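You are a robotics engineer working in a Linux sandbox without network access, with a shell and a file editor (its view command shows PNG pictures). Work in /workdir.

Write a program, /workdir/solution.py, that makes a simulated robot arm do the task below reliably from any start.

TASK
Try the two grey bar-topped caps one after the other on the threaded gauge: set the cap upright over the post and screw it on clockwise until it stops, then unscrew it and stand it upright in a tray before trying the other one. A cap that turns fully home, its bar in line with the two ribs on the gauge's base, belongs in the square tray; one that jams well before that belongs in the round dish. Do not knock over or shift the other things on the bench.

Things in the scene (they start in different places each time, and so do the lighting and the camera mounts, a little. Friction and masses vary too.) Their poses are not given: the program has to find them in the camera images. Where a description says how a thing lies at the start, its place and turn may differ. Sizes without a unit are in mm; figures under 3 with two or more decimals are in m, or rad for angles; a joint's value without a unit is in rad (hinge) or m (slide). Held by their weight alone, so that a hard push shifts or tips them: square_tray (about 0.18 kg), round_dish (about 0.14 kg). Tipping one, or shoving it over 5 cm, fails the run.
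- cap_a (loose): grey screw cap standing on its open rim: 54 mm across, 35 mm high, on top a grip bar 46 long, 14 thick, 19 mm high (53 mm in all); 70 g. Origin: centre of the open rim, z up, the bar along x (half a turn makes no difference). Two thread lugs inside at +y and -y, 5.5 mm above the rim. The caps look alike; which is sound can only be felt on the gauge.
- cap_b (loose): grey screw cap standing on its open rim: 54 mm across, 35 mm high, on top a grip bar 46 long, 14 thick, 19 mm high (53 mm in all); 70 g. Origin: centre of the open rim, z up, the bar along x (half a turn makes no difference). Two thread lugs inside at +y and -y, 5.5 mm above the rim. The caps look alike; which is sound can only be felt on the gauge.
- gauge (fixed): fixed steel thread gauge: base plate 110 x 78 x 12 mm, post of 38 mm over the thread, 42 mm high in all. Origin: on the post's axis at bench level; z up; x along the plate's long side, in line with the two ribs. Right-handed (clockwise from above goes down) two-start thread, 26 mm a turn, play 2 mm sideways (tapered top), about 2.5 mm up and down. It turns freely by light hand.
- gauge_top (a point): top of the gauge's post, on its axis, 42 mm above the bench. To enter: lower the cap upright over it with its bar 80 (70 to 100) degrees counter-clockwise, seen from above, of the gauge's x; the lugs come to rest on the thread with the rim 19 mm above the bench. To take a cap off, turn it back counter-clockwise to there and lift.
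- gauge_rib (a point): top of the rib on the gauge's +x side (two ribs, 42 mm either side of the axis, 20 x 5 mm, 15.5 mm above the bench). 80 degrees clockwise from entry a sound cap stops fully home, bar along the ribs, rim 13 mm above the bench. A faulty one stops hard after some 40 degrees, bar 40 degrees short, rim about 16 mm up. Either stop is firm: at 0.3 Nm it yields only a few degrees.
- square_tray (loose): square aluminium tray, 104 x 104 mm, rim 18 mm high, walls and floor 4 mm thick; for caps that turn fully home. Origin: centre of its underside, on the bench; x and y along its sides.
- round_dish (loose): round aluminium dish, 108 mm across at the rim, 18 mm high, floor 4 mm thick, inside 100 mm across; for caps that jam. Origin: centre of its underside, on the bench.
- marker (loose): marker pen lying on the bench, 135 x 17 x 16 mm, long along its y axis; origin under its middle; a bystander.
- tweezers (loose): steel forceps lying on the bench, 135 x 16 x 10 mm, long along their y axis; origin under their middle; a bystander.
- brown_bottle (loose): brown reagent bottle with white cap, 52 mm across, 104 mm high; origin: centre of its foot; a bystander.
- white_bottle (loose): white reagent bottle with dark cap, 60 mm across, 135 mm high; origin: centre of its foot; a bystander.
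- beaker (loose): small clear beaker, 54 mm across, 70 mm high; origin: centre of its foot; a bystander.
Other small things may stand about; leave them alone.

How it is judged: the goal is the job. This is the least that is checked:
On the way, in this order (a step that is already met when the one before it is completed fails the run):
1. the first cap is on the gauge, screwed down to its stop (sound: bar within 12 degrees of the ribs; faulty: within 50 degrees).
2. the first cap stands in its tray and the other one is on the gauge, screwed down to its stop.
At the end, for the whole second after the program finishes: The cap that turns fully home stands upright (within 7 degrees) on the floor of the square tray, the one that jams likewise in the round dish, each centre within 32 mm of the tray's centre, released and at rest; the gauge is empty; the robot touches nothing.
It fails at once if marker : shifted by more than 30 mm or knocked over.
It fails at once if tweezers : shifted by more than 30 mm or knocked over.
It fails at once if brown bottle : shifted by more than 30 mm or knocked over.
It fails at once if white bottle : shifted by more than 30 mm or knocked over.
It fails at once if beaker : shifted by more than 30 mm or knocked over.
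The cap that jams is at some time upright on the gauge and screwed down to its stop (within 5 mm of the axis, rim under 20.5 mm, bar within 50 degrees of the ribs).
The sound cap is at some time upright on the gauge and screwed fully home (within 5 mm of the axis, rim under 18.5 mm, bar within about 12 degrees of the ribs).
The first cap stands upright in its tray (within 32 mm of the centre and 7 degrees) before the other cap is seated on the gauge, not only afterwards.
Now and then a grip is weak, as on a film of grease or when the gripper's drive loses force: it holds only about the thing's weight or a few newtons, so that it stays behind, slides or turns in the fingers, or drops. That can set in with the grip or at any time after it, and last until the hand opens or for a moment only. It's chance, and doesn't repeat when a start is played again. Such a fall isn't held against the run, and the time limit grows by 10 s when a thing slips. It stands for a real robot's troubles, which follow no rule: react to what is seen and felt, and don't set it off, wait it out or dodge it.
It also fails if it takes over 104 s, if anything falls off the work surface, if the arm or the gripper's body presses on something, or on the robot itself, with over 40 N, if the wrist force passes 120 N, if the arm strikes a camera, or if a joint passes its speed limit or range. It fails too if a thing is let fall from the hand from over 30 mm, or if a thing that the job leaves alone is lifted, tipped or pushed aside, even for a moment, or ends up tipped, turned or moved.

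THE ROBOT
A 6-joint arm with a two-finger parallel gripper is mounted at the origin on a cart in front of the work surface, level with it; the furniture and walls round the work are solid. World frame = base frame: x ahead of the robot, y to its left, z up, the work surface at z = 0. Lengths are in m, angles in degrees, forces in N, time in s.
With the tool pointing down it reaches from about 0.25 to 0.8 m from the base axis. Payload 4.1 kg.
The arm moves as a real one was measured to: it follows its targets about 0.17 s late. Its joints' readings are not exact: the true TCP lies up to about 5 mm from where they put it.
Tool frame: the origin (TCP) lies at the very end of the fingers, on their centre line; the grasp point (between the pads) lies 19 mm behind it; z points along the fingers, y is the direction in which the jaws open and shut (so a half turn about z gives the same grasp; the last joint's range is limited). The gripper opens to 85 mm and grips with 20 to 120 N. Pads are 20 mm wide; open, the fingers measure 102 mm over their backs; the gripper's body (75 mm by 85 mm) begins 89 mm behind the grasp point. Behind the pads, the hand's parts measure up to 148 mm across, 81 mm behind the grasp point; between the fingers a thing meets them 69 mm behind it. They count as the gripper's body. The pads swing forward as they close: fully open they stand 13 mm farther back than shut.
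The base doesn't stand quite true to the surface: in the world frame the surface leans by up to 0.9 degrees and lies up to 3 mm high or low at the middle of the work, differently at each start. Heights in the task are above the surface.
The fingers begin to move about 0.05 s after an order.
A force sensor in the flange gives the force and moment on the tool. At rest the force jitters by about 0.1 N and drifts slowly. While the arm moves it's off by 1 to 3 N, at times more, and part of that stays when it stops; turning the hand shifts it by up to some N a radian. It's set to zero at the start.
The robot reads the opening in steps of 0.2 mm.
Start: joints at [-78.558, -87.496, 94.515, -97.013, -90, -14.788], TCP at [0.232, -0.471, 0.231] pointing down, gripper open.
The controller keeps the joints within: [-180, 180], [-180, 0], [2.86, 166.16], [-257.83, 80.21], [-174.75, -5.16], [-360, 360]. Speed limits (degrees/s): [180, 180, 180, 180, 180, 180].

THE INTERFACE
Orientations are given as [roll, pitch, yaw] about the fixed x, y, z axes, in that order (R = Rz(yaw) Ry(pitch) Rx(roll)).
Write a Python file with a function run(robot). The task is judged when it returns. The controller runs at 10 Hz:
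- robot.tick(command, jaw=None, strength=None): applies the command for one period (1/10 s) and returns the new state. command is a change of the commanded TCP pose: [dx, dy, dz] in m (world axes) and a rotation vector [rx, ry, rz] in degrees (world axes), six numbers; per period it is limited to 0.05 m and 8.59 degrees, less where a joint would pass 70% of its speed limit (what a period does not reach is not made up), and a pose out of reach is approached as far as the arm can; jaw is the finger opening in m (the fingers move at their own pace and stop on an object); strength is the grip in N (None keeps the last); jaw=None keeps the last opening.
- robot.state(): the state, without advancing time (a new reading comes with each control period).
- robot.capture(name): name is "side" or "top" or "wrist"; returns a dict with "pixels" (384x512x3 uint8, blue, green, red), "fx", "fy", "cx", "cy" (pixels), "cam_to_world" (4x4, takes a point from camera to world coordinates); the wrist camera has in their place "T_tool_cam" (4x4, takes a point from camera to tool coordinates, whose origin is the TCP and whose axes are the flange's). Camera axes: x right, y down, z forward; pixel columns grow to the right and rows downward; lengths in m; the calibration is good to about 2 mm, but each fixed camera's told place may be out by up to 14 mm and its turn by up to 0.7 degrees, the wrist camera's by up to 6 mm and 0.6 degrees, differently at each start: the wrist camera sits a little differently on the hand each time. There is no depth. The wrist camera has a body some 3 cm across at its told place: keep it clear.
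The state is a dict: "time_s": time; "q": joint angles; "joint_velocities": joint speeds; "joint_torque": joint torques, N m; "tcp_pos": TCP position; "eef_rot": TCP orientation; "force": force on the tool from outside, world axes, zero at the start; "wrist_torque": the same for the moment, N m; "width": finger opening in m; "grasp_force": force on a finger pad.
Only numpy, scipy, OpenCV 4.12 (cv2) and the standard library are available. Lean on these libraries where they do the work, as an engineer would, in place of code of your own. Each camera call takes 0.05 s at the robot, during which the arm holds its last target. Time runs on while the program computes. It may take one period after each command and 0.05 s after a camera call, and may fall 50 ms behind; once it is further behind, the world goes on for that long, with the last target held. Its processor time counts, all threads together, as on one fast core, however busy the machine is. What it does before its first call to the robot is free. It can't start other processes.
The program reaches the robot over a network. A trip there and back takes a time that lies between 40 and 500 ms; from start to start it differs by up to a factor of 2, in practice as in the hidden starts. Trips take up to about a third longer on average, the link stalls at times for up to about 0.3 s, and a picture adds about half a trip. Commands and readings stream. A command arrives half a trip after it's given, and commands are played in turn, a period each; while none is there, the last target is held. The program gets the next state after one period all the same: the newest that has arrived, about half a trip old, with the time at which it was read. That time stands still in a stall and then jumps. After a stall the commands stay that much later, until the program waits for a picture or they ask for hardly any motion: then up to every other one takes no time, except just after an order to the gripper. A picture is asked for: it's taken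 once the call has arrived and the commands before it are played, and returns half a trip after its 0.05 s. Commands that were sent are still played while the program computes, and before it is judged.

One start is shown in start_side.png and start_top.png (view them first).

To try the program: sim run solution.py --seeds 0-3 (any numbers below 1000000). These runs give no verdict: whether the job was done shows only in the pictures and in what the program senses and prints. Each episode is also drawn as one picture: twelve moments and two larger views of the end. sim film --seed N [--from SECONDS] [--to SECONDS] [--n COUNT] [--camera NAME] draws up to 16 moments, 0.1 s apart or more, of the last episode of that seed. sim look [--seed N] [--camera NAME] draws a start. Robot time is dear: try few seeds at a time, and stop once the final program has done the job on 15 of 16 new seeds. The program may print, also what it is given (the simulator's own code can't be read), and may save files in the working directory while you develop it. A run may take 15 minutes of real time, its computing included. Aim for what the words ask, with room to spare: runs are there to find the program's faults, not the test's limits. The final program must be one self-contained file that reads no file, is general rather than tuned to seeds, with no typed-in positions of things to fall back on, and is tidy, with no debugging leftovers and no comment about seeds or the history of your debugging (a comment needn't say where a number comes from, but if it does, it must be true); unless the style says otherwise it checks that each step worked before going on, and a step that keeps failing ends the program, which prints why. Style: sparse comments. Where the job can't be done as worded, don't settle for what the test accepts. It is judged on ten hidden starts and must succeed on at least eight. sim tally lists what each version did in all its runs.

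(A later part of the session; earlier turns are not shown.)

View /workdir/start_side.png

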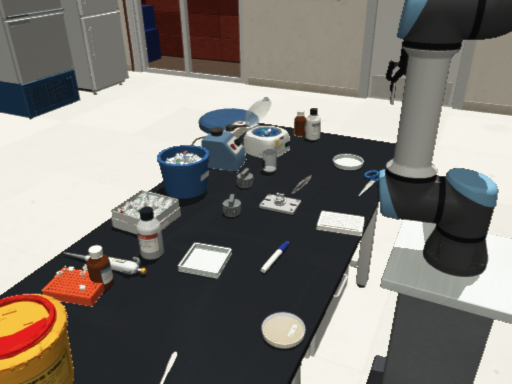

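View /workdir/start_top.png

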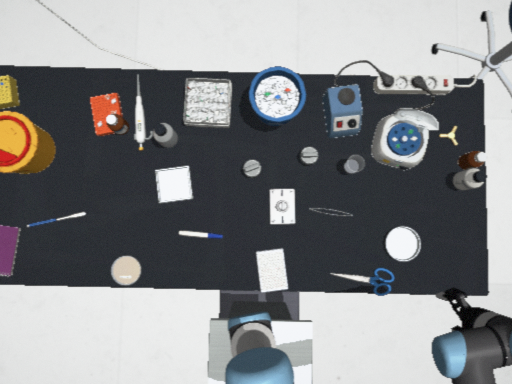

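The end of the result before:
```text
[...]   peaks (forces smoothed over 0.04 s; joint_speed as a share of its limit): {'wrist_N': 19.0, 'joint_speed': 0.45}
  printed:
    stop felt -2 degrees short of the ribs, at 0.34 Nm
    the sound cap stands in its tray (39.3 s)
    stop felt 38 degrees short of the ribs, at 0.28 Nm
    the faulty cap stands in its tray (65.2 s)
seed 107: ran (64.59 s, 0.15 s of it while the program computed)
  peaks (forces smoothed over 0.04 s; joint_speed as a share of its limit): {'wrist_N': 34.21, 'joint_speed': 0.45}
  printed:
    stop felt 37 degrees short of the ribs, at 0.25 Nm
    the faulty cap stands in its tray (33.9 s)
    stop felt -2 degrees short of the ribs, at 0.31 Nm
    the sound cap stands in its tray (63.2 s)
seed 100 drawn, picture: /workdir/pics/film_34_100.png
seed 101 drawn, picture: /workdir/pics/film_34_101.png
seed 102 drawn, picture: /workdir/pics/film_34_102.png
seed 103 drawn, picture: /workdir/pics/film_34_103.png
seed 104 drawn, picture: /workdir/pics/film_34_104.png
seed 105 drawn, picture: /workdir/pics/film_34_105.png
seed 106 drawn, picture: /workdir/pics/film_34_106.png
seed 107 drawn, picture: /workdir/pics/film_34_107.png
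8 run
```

```bash
cd /workdir; sim run solution.py --seeds 108-115 | grep -v drawn; for s in $(seq 100 115); do sim look --seed $s --camera top; done | awk '{print $2}' > looks.txt; python3 - <<'E'
import cv2,numpy as np,glob
L=open('looks.txt').read().split(); T=[];W=[]
for s,l in zip(range(100,116),L):
    f=cv2.imread(glob.glob('pics/film_*_%d.png'%s)[0]); end=f[675:,600:]; st=cv2.resize(cv2.imread(l),end.shape[1::-1],interpolation=cv2.INTER_CUBIC)
    a=cv2.cvtColor(st,6);b=cv2.cvtColor(end,6)
    t=np.dstack([b,b,a])[70:330,90:570].copy(); cv2.putText(t,str(s),(4,250),0,.7,(0,255,0),2); T.append(t); W.append(f[675+110:675+340,190:430])
cv2.imwrite('m0.png',np.vstack([np.hstack(T[i:i+4]) for i in range(0,16,4)]))
cv2.imwrite('m1.png',np.vstack([np.hstack(W[i:i+8]) for i in range(0,16,8)]))
E
```

View /workdir/m0.png

View /workdir/m1.png

```text
seed 108: ran (67.23 s, 0.15 s of it while the program computed)
  peaks (forces smoothed over 0.04 s; joint_speed as a share of its limit): {'wrist_N': 15.76, 'joint_speed': 0.45}
  printed:
    stop felt 38 degrees short of the ribs, at 0.25 Nm
    the faulty cap stands in its tray (33.3 s)
    stop felt -2 degrees short of the ribs, at 0.36 Nm
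    the sound cap stands in its tray (65.9 s)
seed 109: ran (70.41 s, 0.15 s of it while the program computed)
  peaks (forces smoothed over 0.04 s; joint_speed as a share of its limit): {'wrist_N': 18.8, 'joint_speed': 0.43}
  printed:
    stop felt 38 degrees short of the ribs, at 0.34 Nm
    the faulty cap stands in its tray (35.6 s)
    stop felt -1 degrees short of the ribs, at 0.38 Nm
    the sound cap stands in its tray (69.0 s)
seed 110: ran (68.08 s, 0.08 s of it while the program computed)
  peaks (forces smoothed over 0.04 s; joint_speed as a share of its limit): {'wrist_N': 23.11, 'joint_speed': 0.45}
  printed:
    stop felt 38 degrees short of the ribs, at 0.30 Nm
    the faulty cap stands in its tray (37.5 s)
    stop felt -2 degrees short of the ribs, at 0.34 Nm
    the sound cap stands in its tray (66.7 s)
seed 111: ran (63.85 s, 0.12 s of it while the program computed)
  peaks (forces smoothed over 0.04 s; joint_speed as a share of its limit): {'wrist_N': 17.61, 'joint_speed': 0.5}
  printed:
    stop felt 37 degrees short of the ribs, at 0.27 Nm
    the faulty cap stands in its tray (34.0 s)
    stop felt -2 degrees short of the ribs, at 0.28 Nm
    the sound cap stands in its tray (62.5 s)
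seed 112: ran (66.86 s, 0.13 s of it while the program computed)
  peaks (forces smoothed over 0.04 s; joint_speed as a share of its limit): {'wrist_N': 21.14, 'joint_speed': 0.45}
  printed:
    stop felt 38 degrees short of the ribs, at 0.32 Nm
    the faulty cap stands in its tray (35.9 s)
    stop felt -1 degrees short of the ribs, at 0.32 Nm
    the sound cap stands in its tray (65.5 s)
seed 113: ran (65.71 s, 0.05 s of it while the program computed)
  peaks (forces smoothed over 0.04 s; joint_speed as a share of its limit): {'wrist_N': 20.59, 'joint_speed': 0.44}
  printed:
    stop felt 39 degrees short of the ribs, at 0.25 Nm
    the faulty cap stands in its tray (32.4 s)
    stop felt -0 degrees short of the ribs, at 0.45 Nm
    the sound cap stands in its tray (64.4 s)
seed 114: ran (65.13 s, 0.07 s of it while the program computed)
  peaks (forces smoothed over 0.04 s; joint_speed as a share of its limit): {'wrist_N': 23.64, 'joint_speed': 0.46}
  printed:
    stop felt -2 degrees short of the ribs, at 0.52 Nm
    the sound cap stands in its tray (37.4 s)
    stop felt 38 degrees short of the ribs, at 0.26 Nm
    the faulty cap stands in its tray (63.8 s)
seed 115: ran (70.85 s, 0.14 s of it while the program computed)
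  peaks (forces smoothed over 0.04 s; joint_speed as a share of its limit): {'wrist_N': 23.12, 'joint_speed': 0.45}
  printed:
    stop felt 38 degrees short of the ribs, at 0.26 Nm
    the faulty cap stands in its tray (37.0 s)
    stop felt -1 degrees short of the ribs, at 0.35 Nm
    the sound cap stands in its tray (69.5 s)
8 run
```

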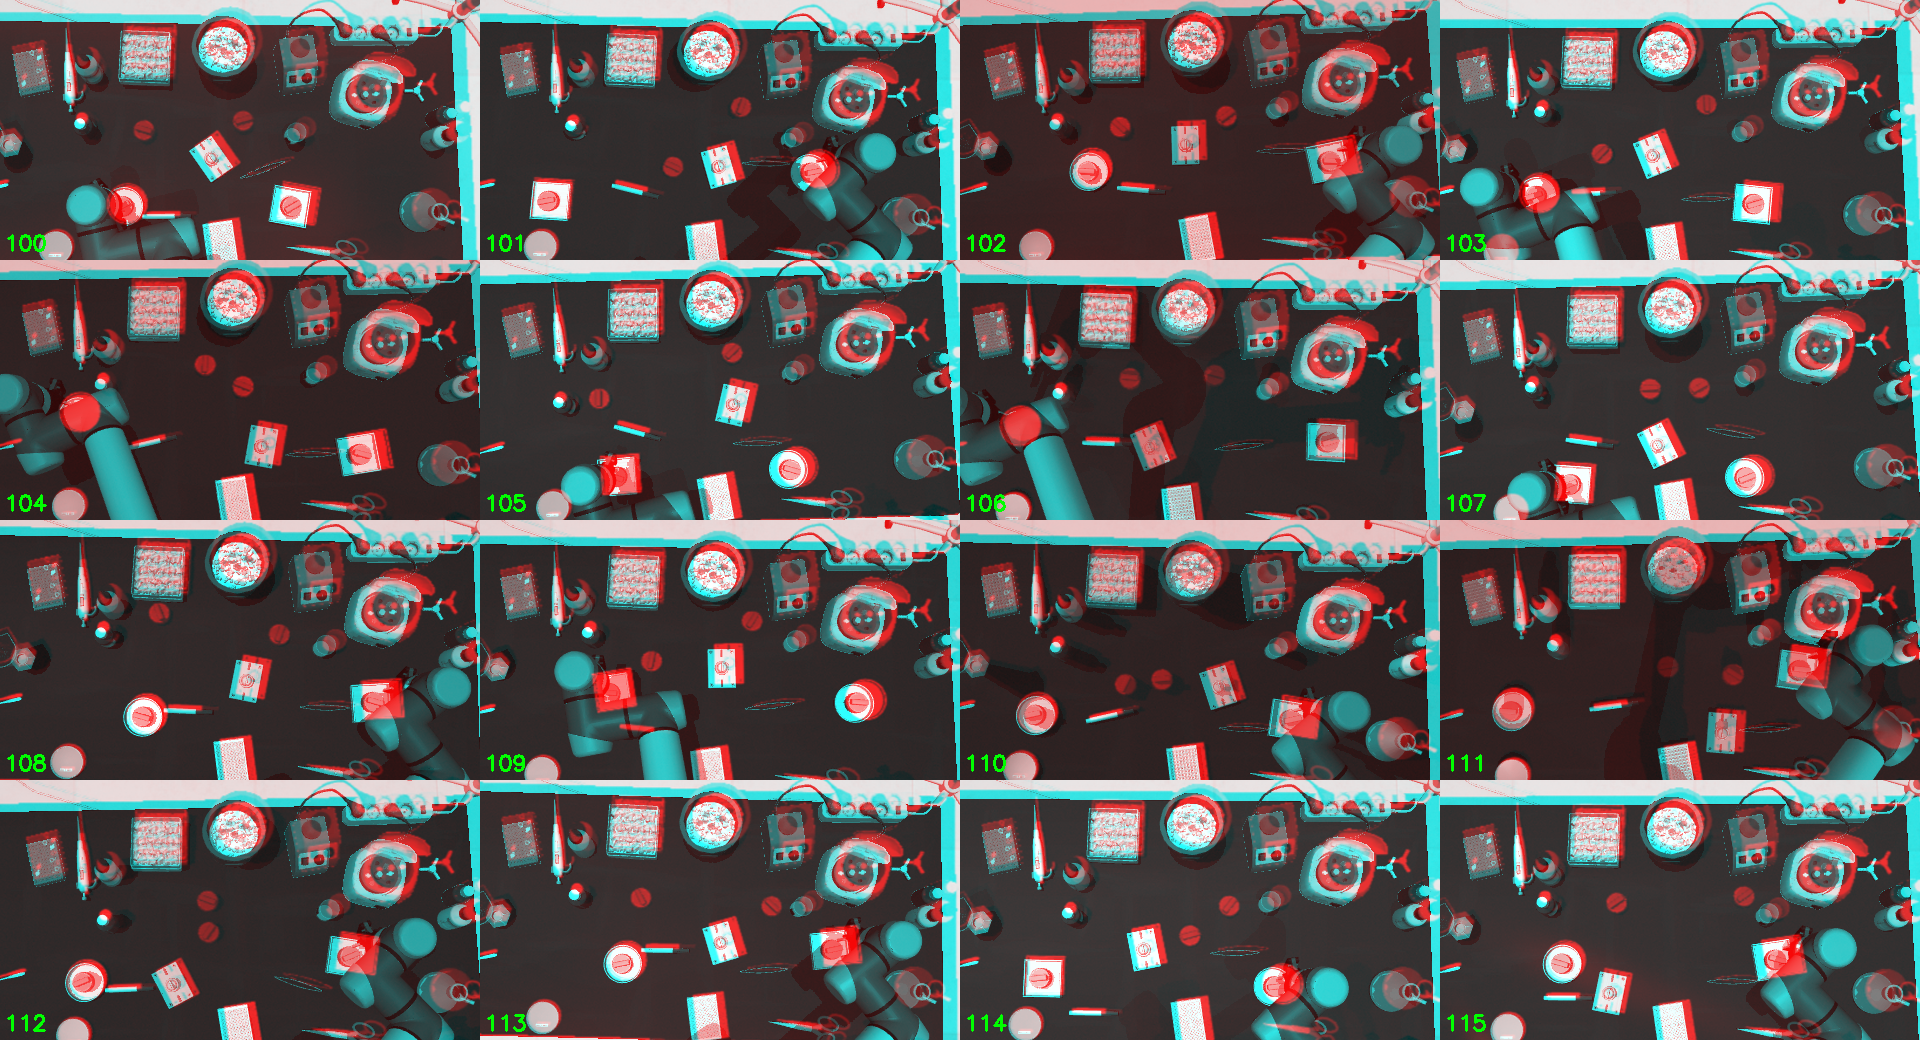

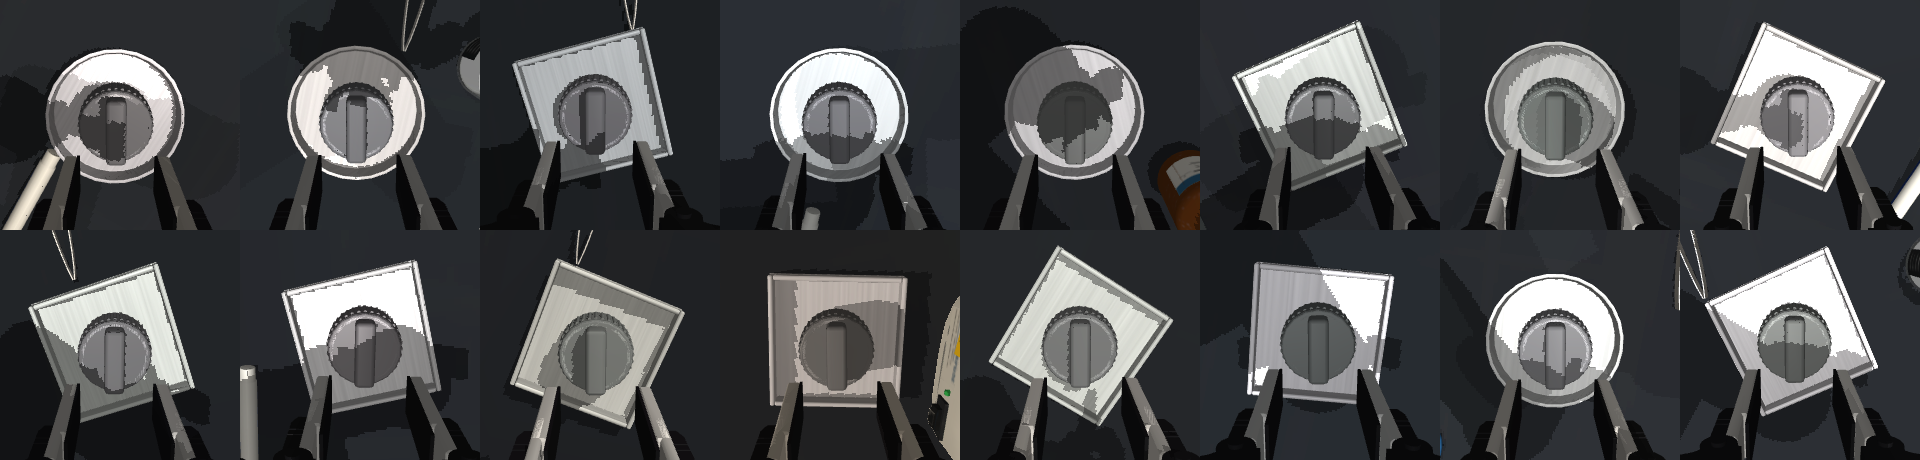

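```bash
cd /workdir; python3 - <<'E'
import cv2,numpy as np,glob
L=open('looks.txt').read().split(); T=[]
for s,l in zip(range(100,116),L):
    f=cv2.imread(glob.glob('pics/film_*_%d.png'%s)[0]); b=cv2.cvtColor(f[675:,600:],6); a=cv2.cvtColor(cv2.resize(cv2.imread(l),b.shape[::-1],interpolation=cv2.INTER_CUBIC),6)
    S=cv2.SIFT_create();k1,d1=S.detectAndCompute(a,None);k2,d2=S.detectAndCompute(b,None)
    m=[x for x,y in cv2.BFMatcher().knnMatch(d1,d2,k=2) if x.distance<.75*y.distance]
    H,_=cv2.findHomography(np.float32([k1[x.queryIdx].pt for x in m]),np.float32([k2[x.trainIdx].pt for x in m]),cv2.RANSAC,1.5)
    a=cv2.warpPerspective(a,H,b.shape[::-1])
    t=np.dstack([b,b,a])[70:330,90:570].copy(); cv2.putText(t,str(s),(4,250),0,.7,(0,255,0),2); T.append(t)
cv2.imwrite('m0.png',np.vstack([np.hstack(T[i:i+4]) for i in range(0,16,4)]))
E
sim tally | tail -30; grep -c -i "dbg\|seed" solution.py
```

View /workdir/m0.png

```text
versions 1-8: 13 runs
version 9, devi.py: 1 runs, on seeds 6; peak wrist force 5 N, highest fall 42 mm, largest shift of a thing to be left alone 0 mm
version 10, devi.py: 1 runs, on seeds 7; peak wrist force 18 N, highest fall 41 mm, largest shift of a thing to be left alone 0 mm
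version 11, devi.py: 1 runs, on seeds 6; peak wrist force 20 N, highest fall 42 mm, largest shift of a thing to be left alone 180 mm
version 12, devi.py: 1 runs, on seeds 8; peak wrist force 20 N, highest fall 5 mm, largest shift of a thing to be left alone 0 mm
version 13, devi.py: 1 runs, on seeds 9; peak wrist force 23 N, highest fall 1 mm, largest shift of a thing to be left alone 0 mm
version 14, devi.py: 1 runs, on seeds 10; peak wrist force 20 N, highest fall 31 mm, largest shift of a thing to be left alone 0 mm
version 15, devi.py: 1 runs, on seeds 10; peak wrist force 0 N, highest fall 0 mm, largest shift of a thing to be left alone 0 mm
version 16, devi.py: 1 runs, on seeds 11; peak wrist force 0 N, highest fall 0 mm, largest shift of a thing to be left alone 0 mm
version 17, devi.py: 1 runs, on seeds 10; peak wrist force 23 N, highest fall 0 mm, largest shift of a thing to be left alone 0 mm
version 18, devi.py: 1 runs, on seeds 11; peak wrist force 27 N, highest fall 0 mm, largest shift of a thing to be left alone 0 mm
version 19, dev.py: 3 runs, on seeds 20,28,31; peak wrist force 21 N, highest fall 0 mm, largest shift of a thing to be left alone 0 mm
version 20, solution.py as it stands: 16 runs, on seeds 100-115; peak wrist force 34 N, highest fall 0 mm, largest shift of a thing to be left alone 0 mm
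0
```

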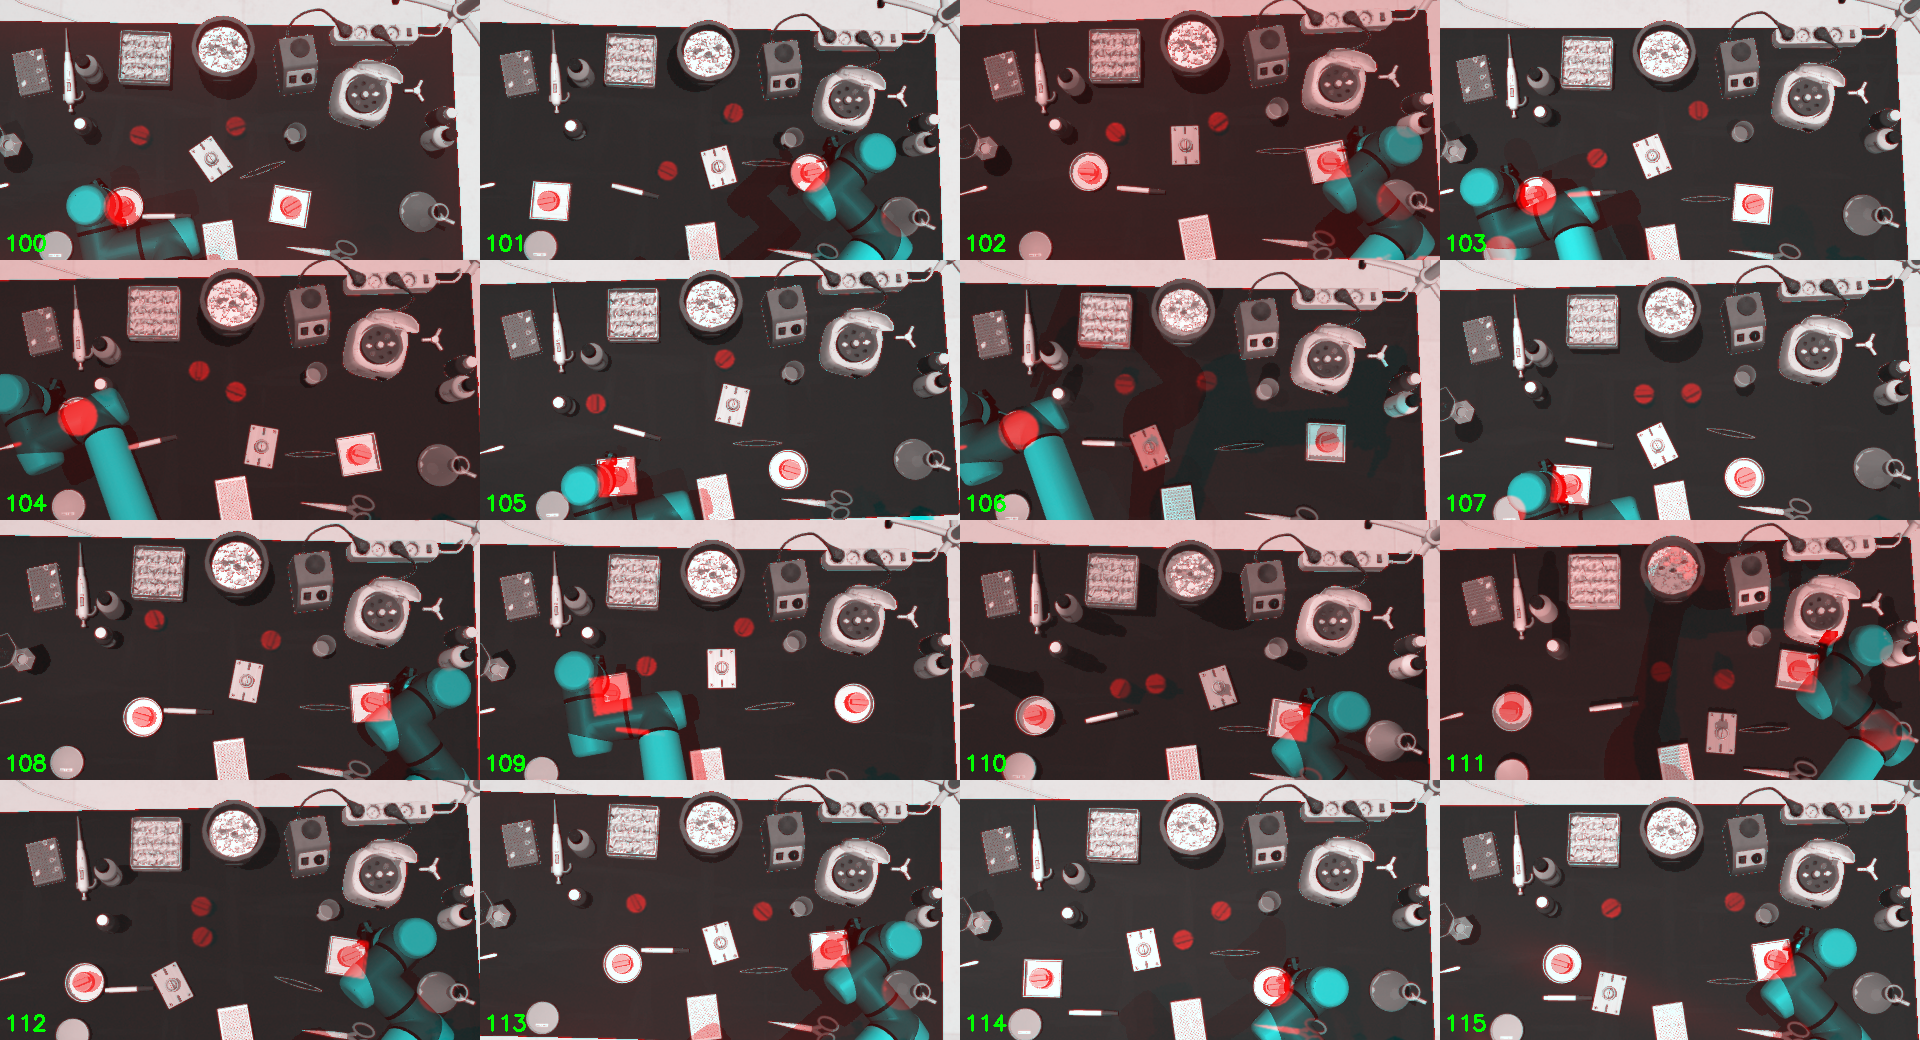

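```bash
cd /workdir; sim film --seed 6 --from 73.5 --to 89 --n 16 --camera wrist
```

View /workdir/pics/film_16_6.png

```text
picture: /workdir/pics/part_0_6.png
```

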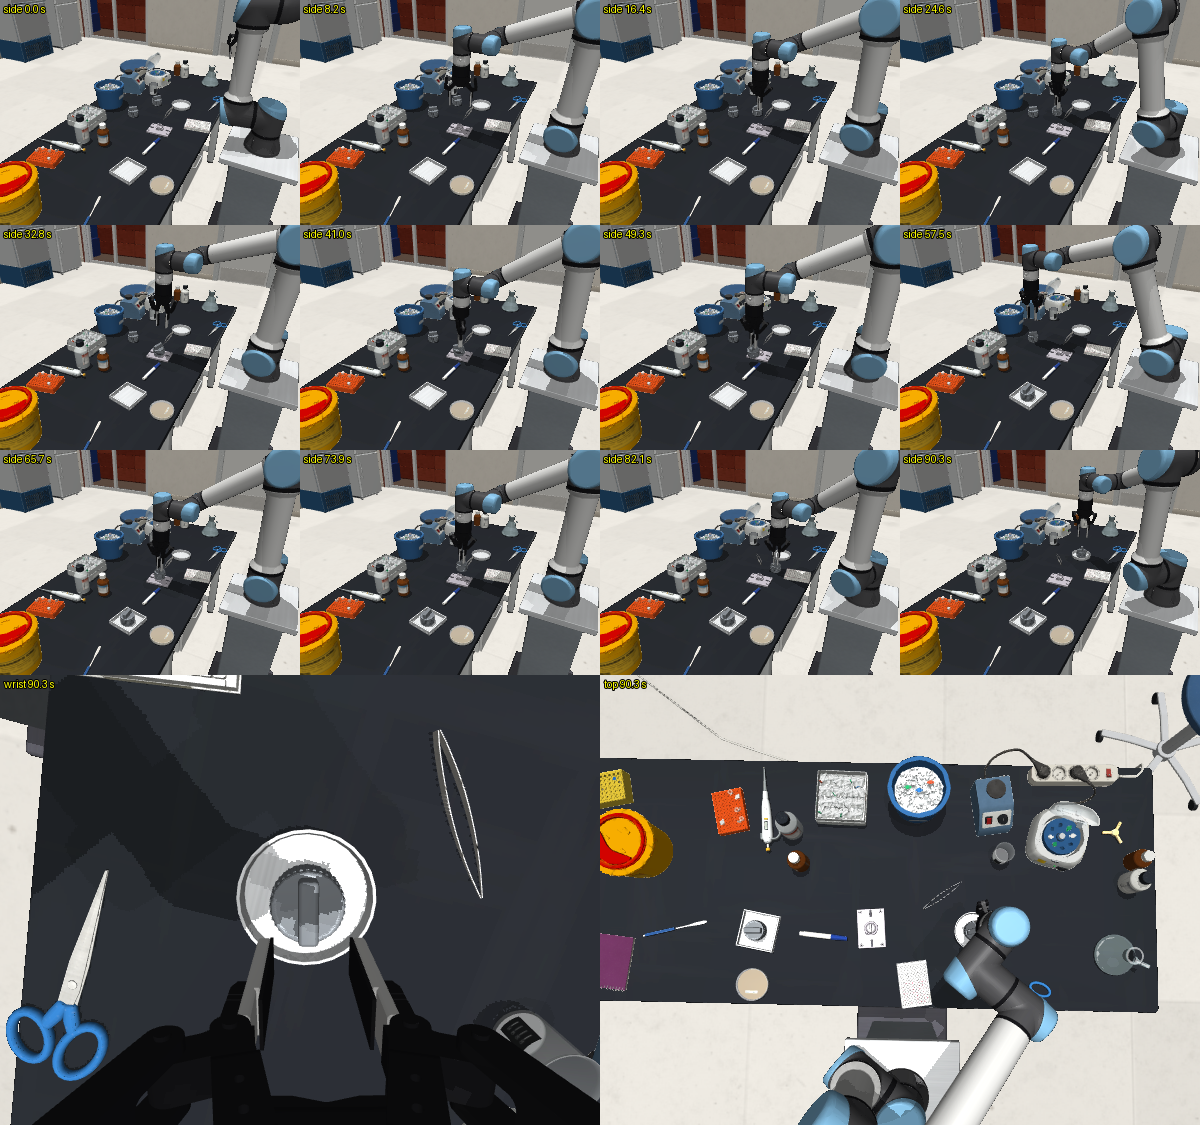

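View /workdir/pics/part_0_6.png

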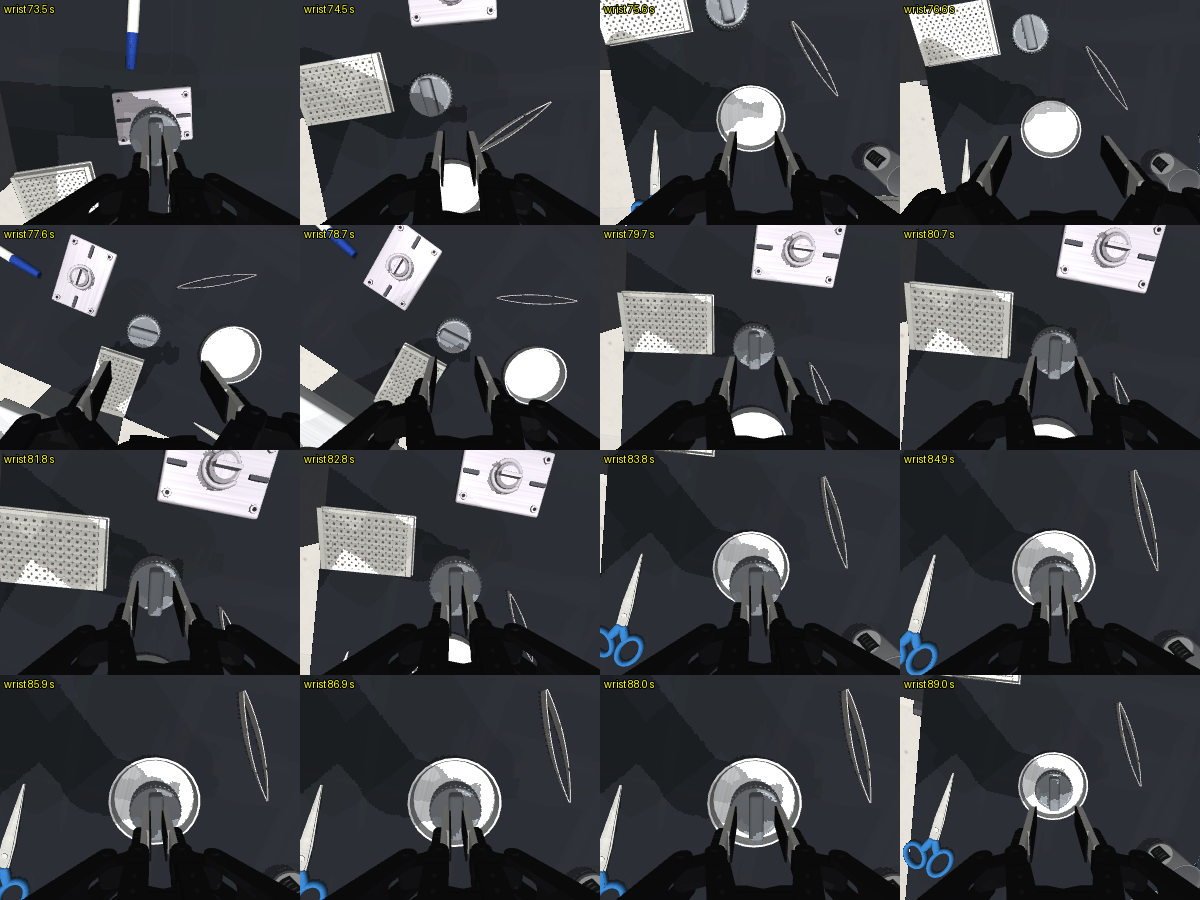

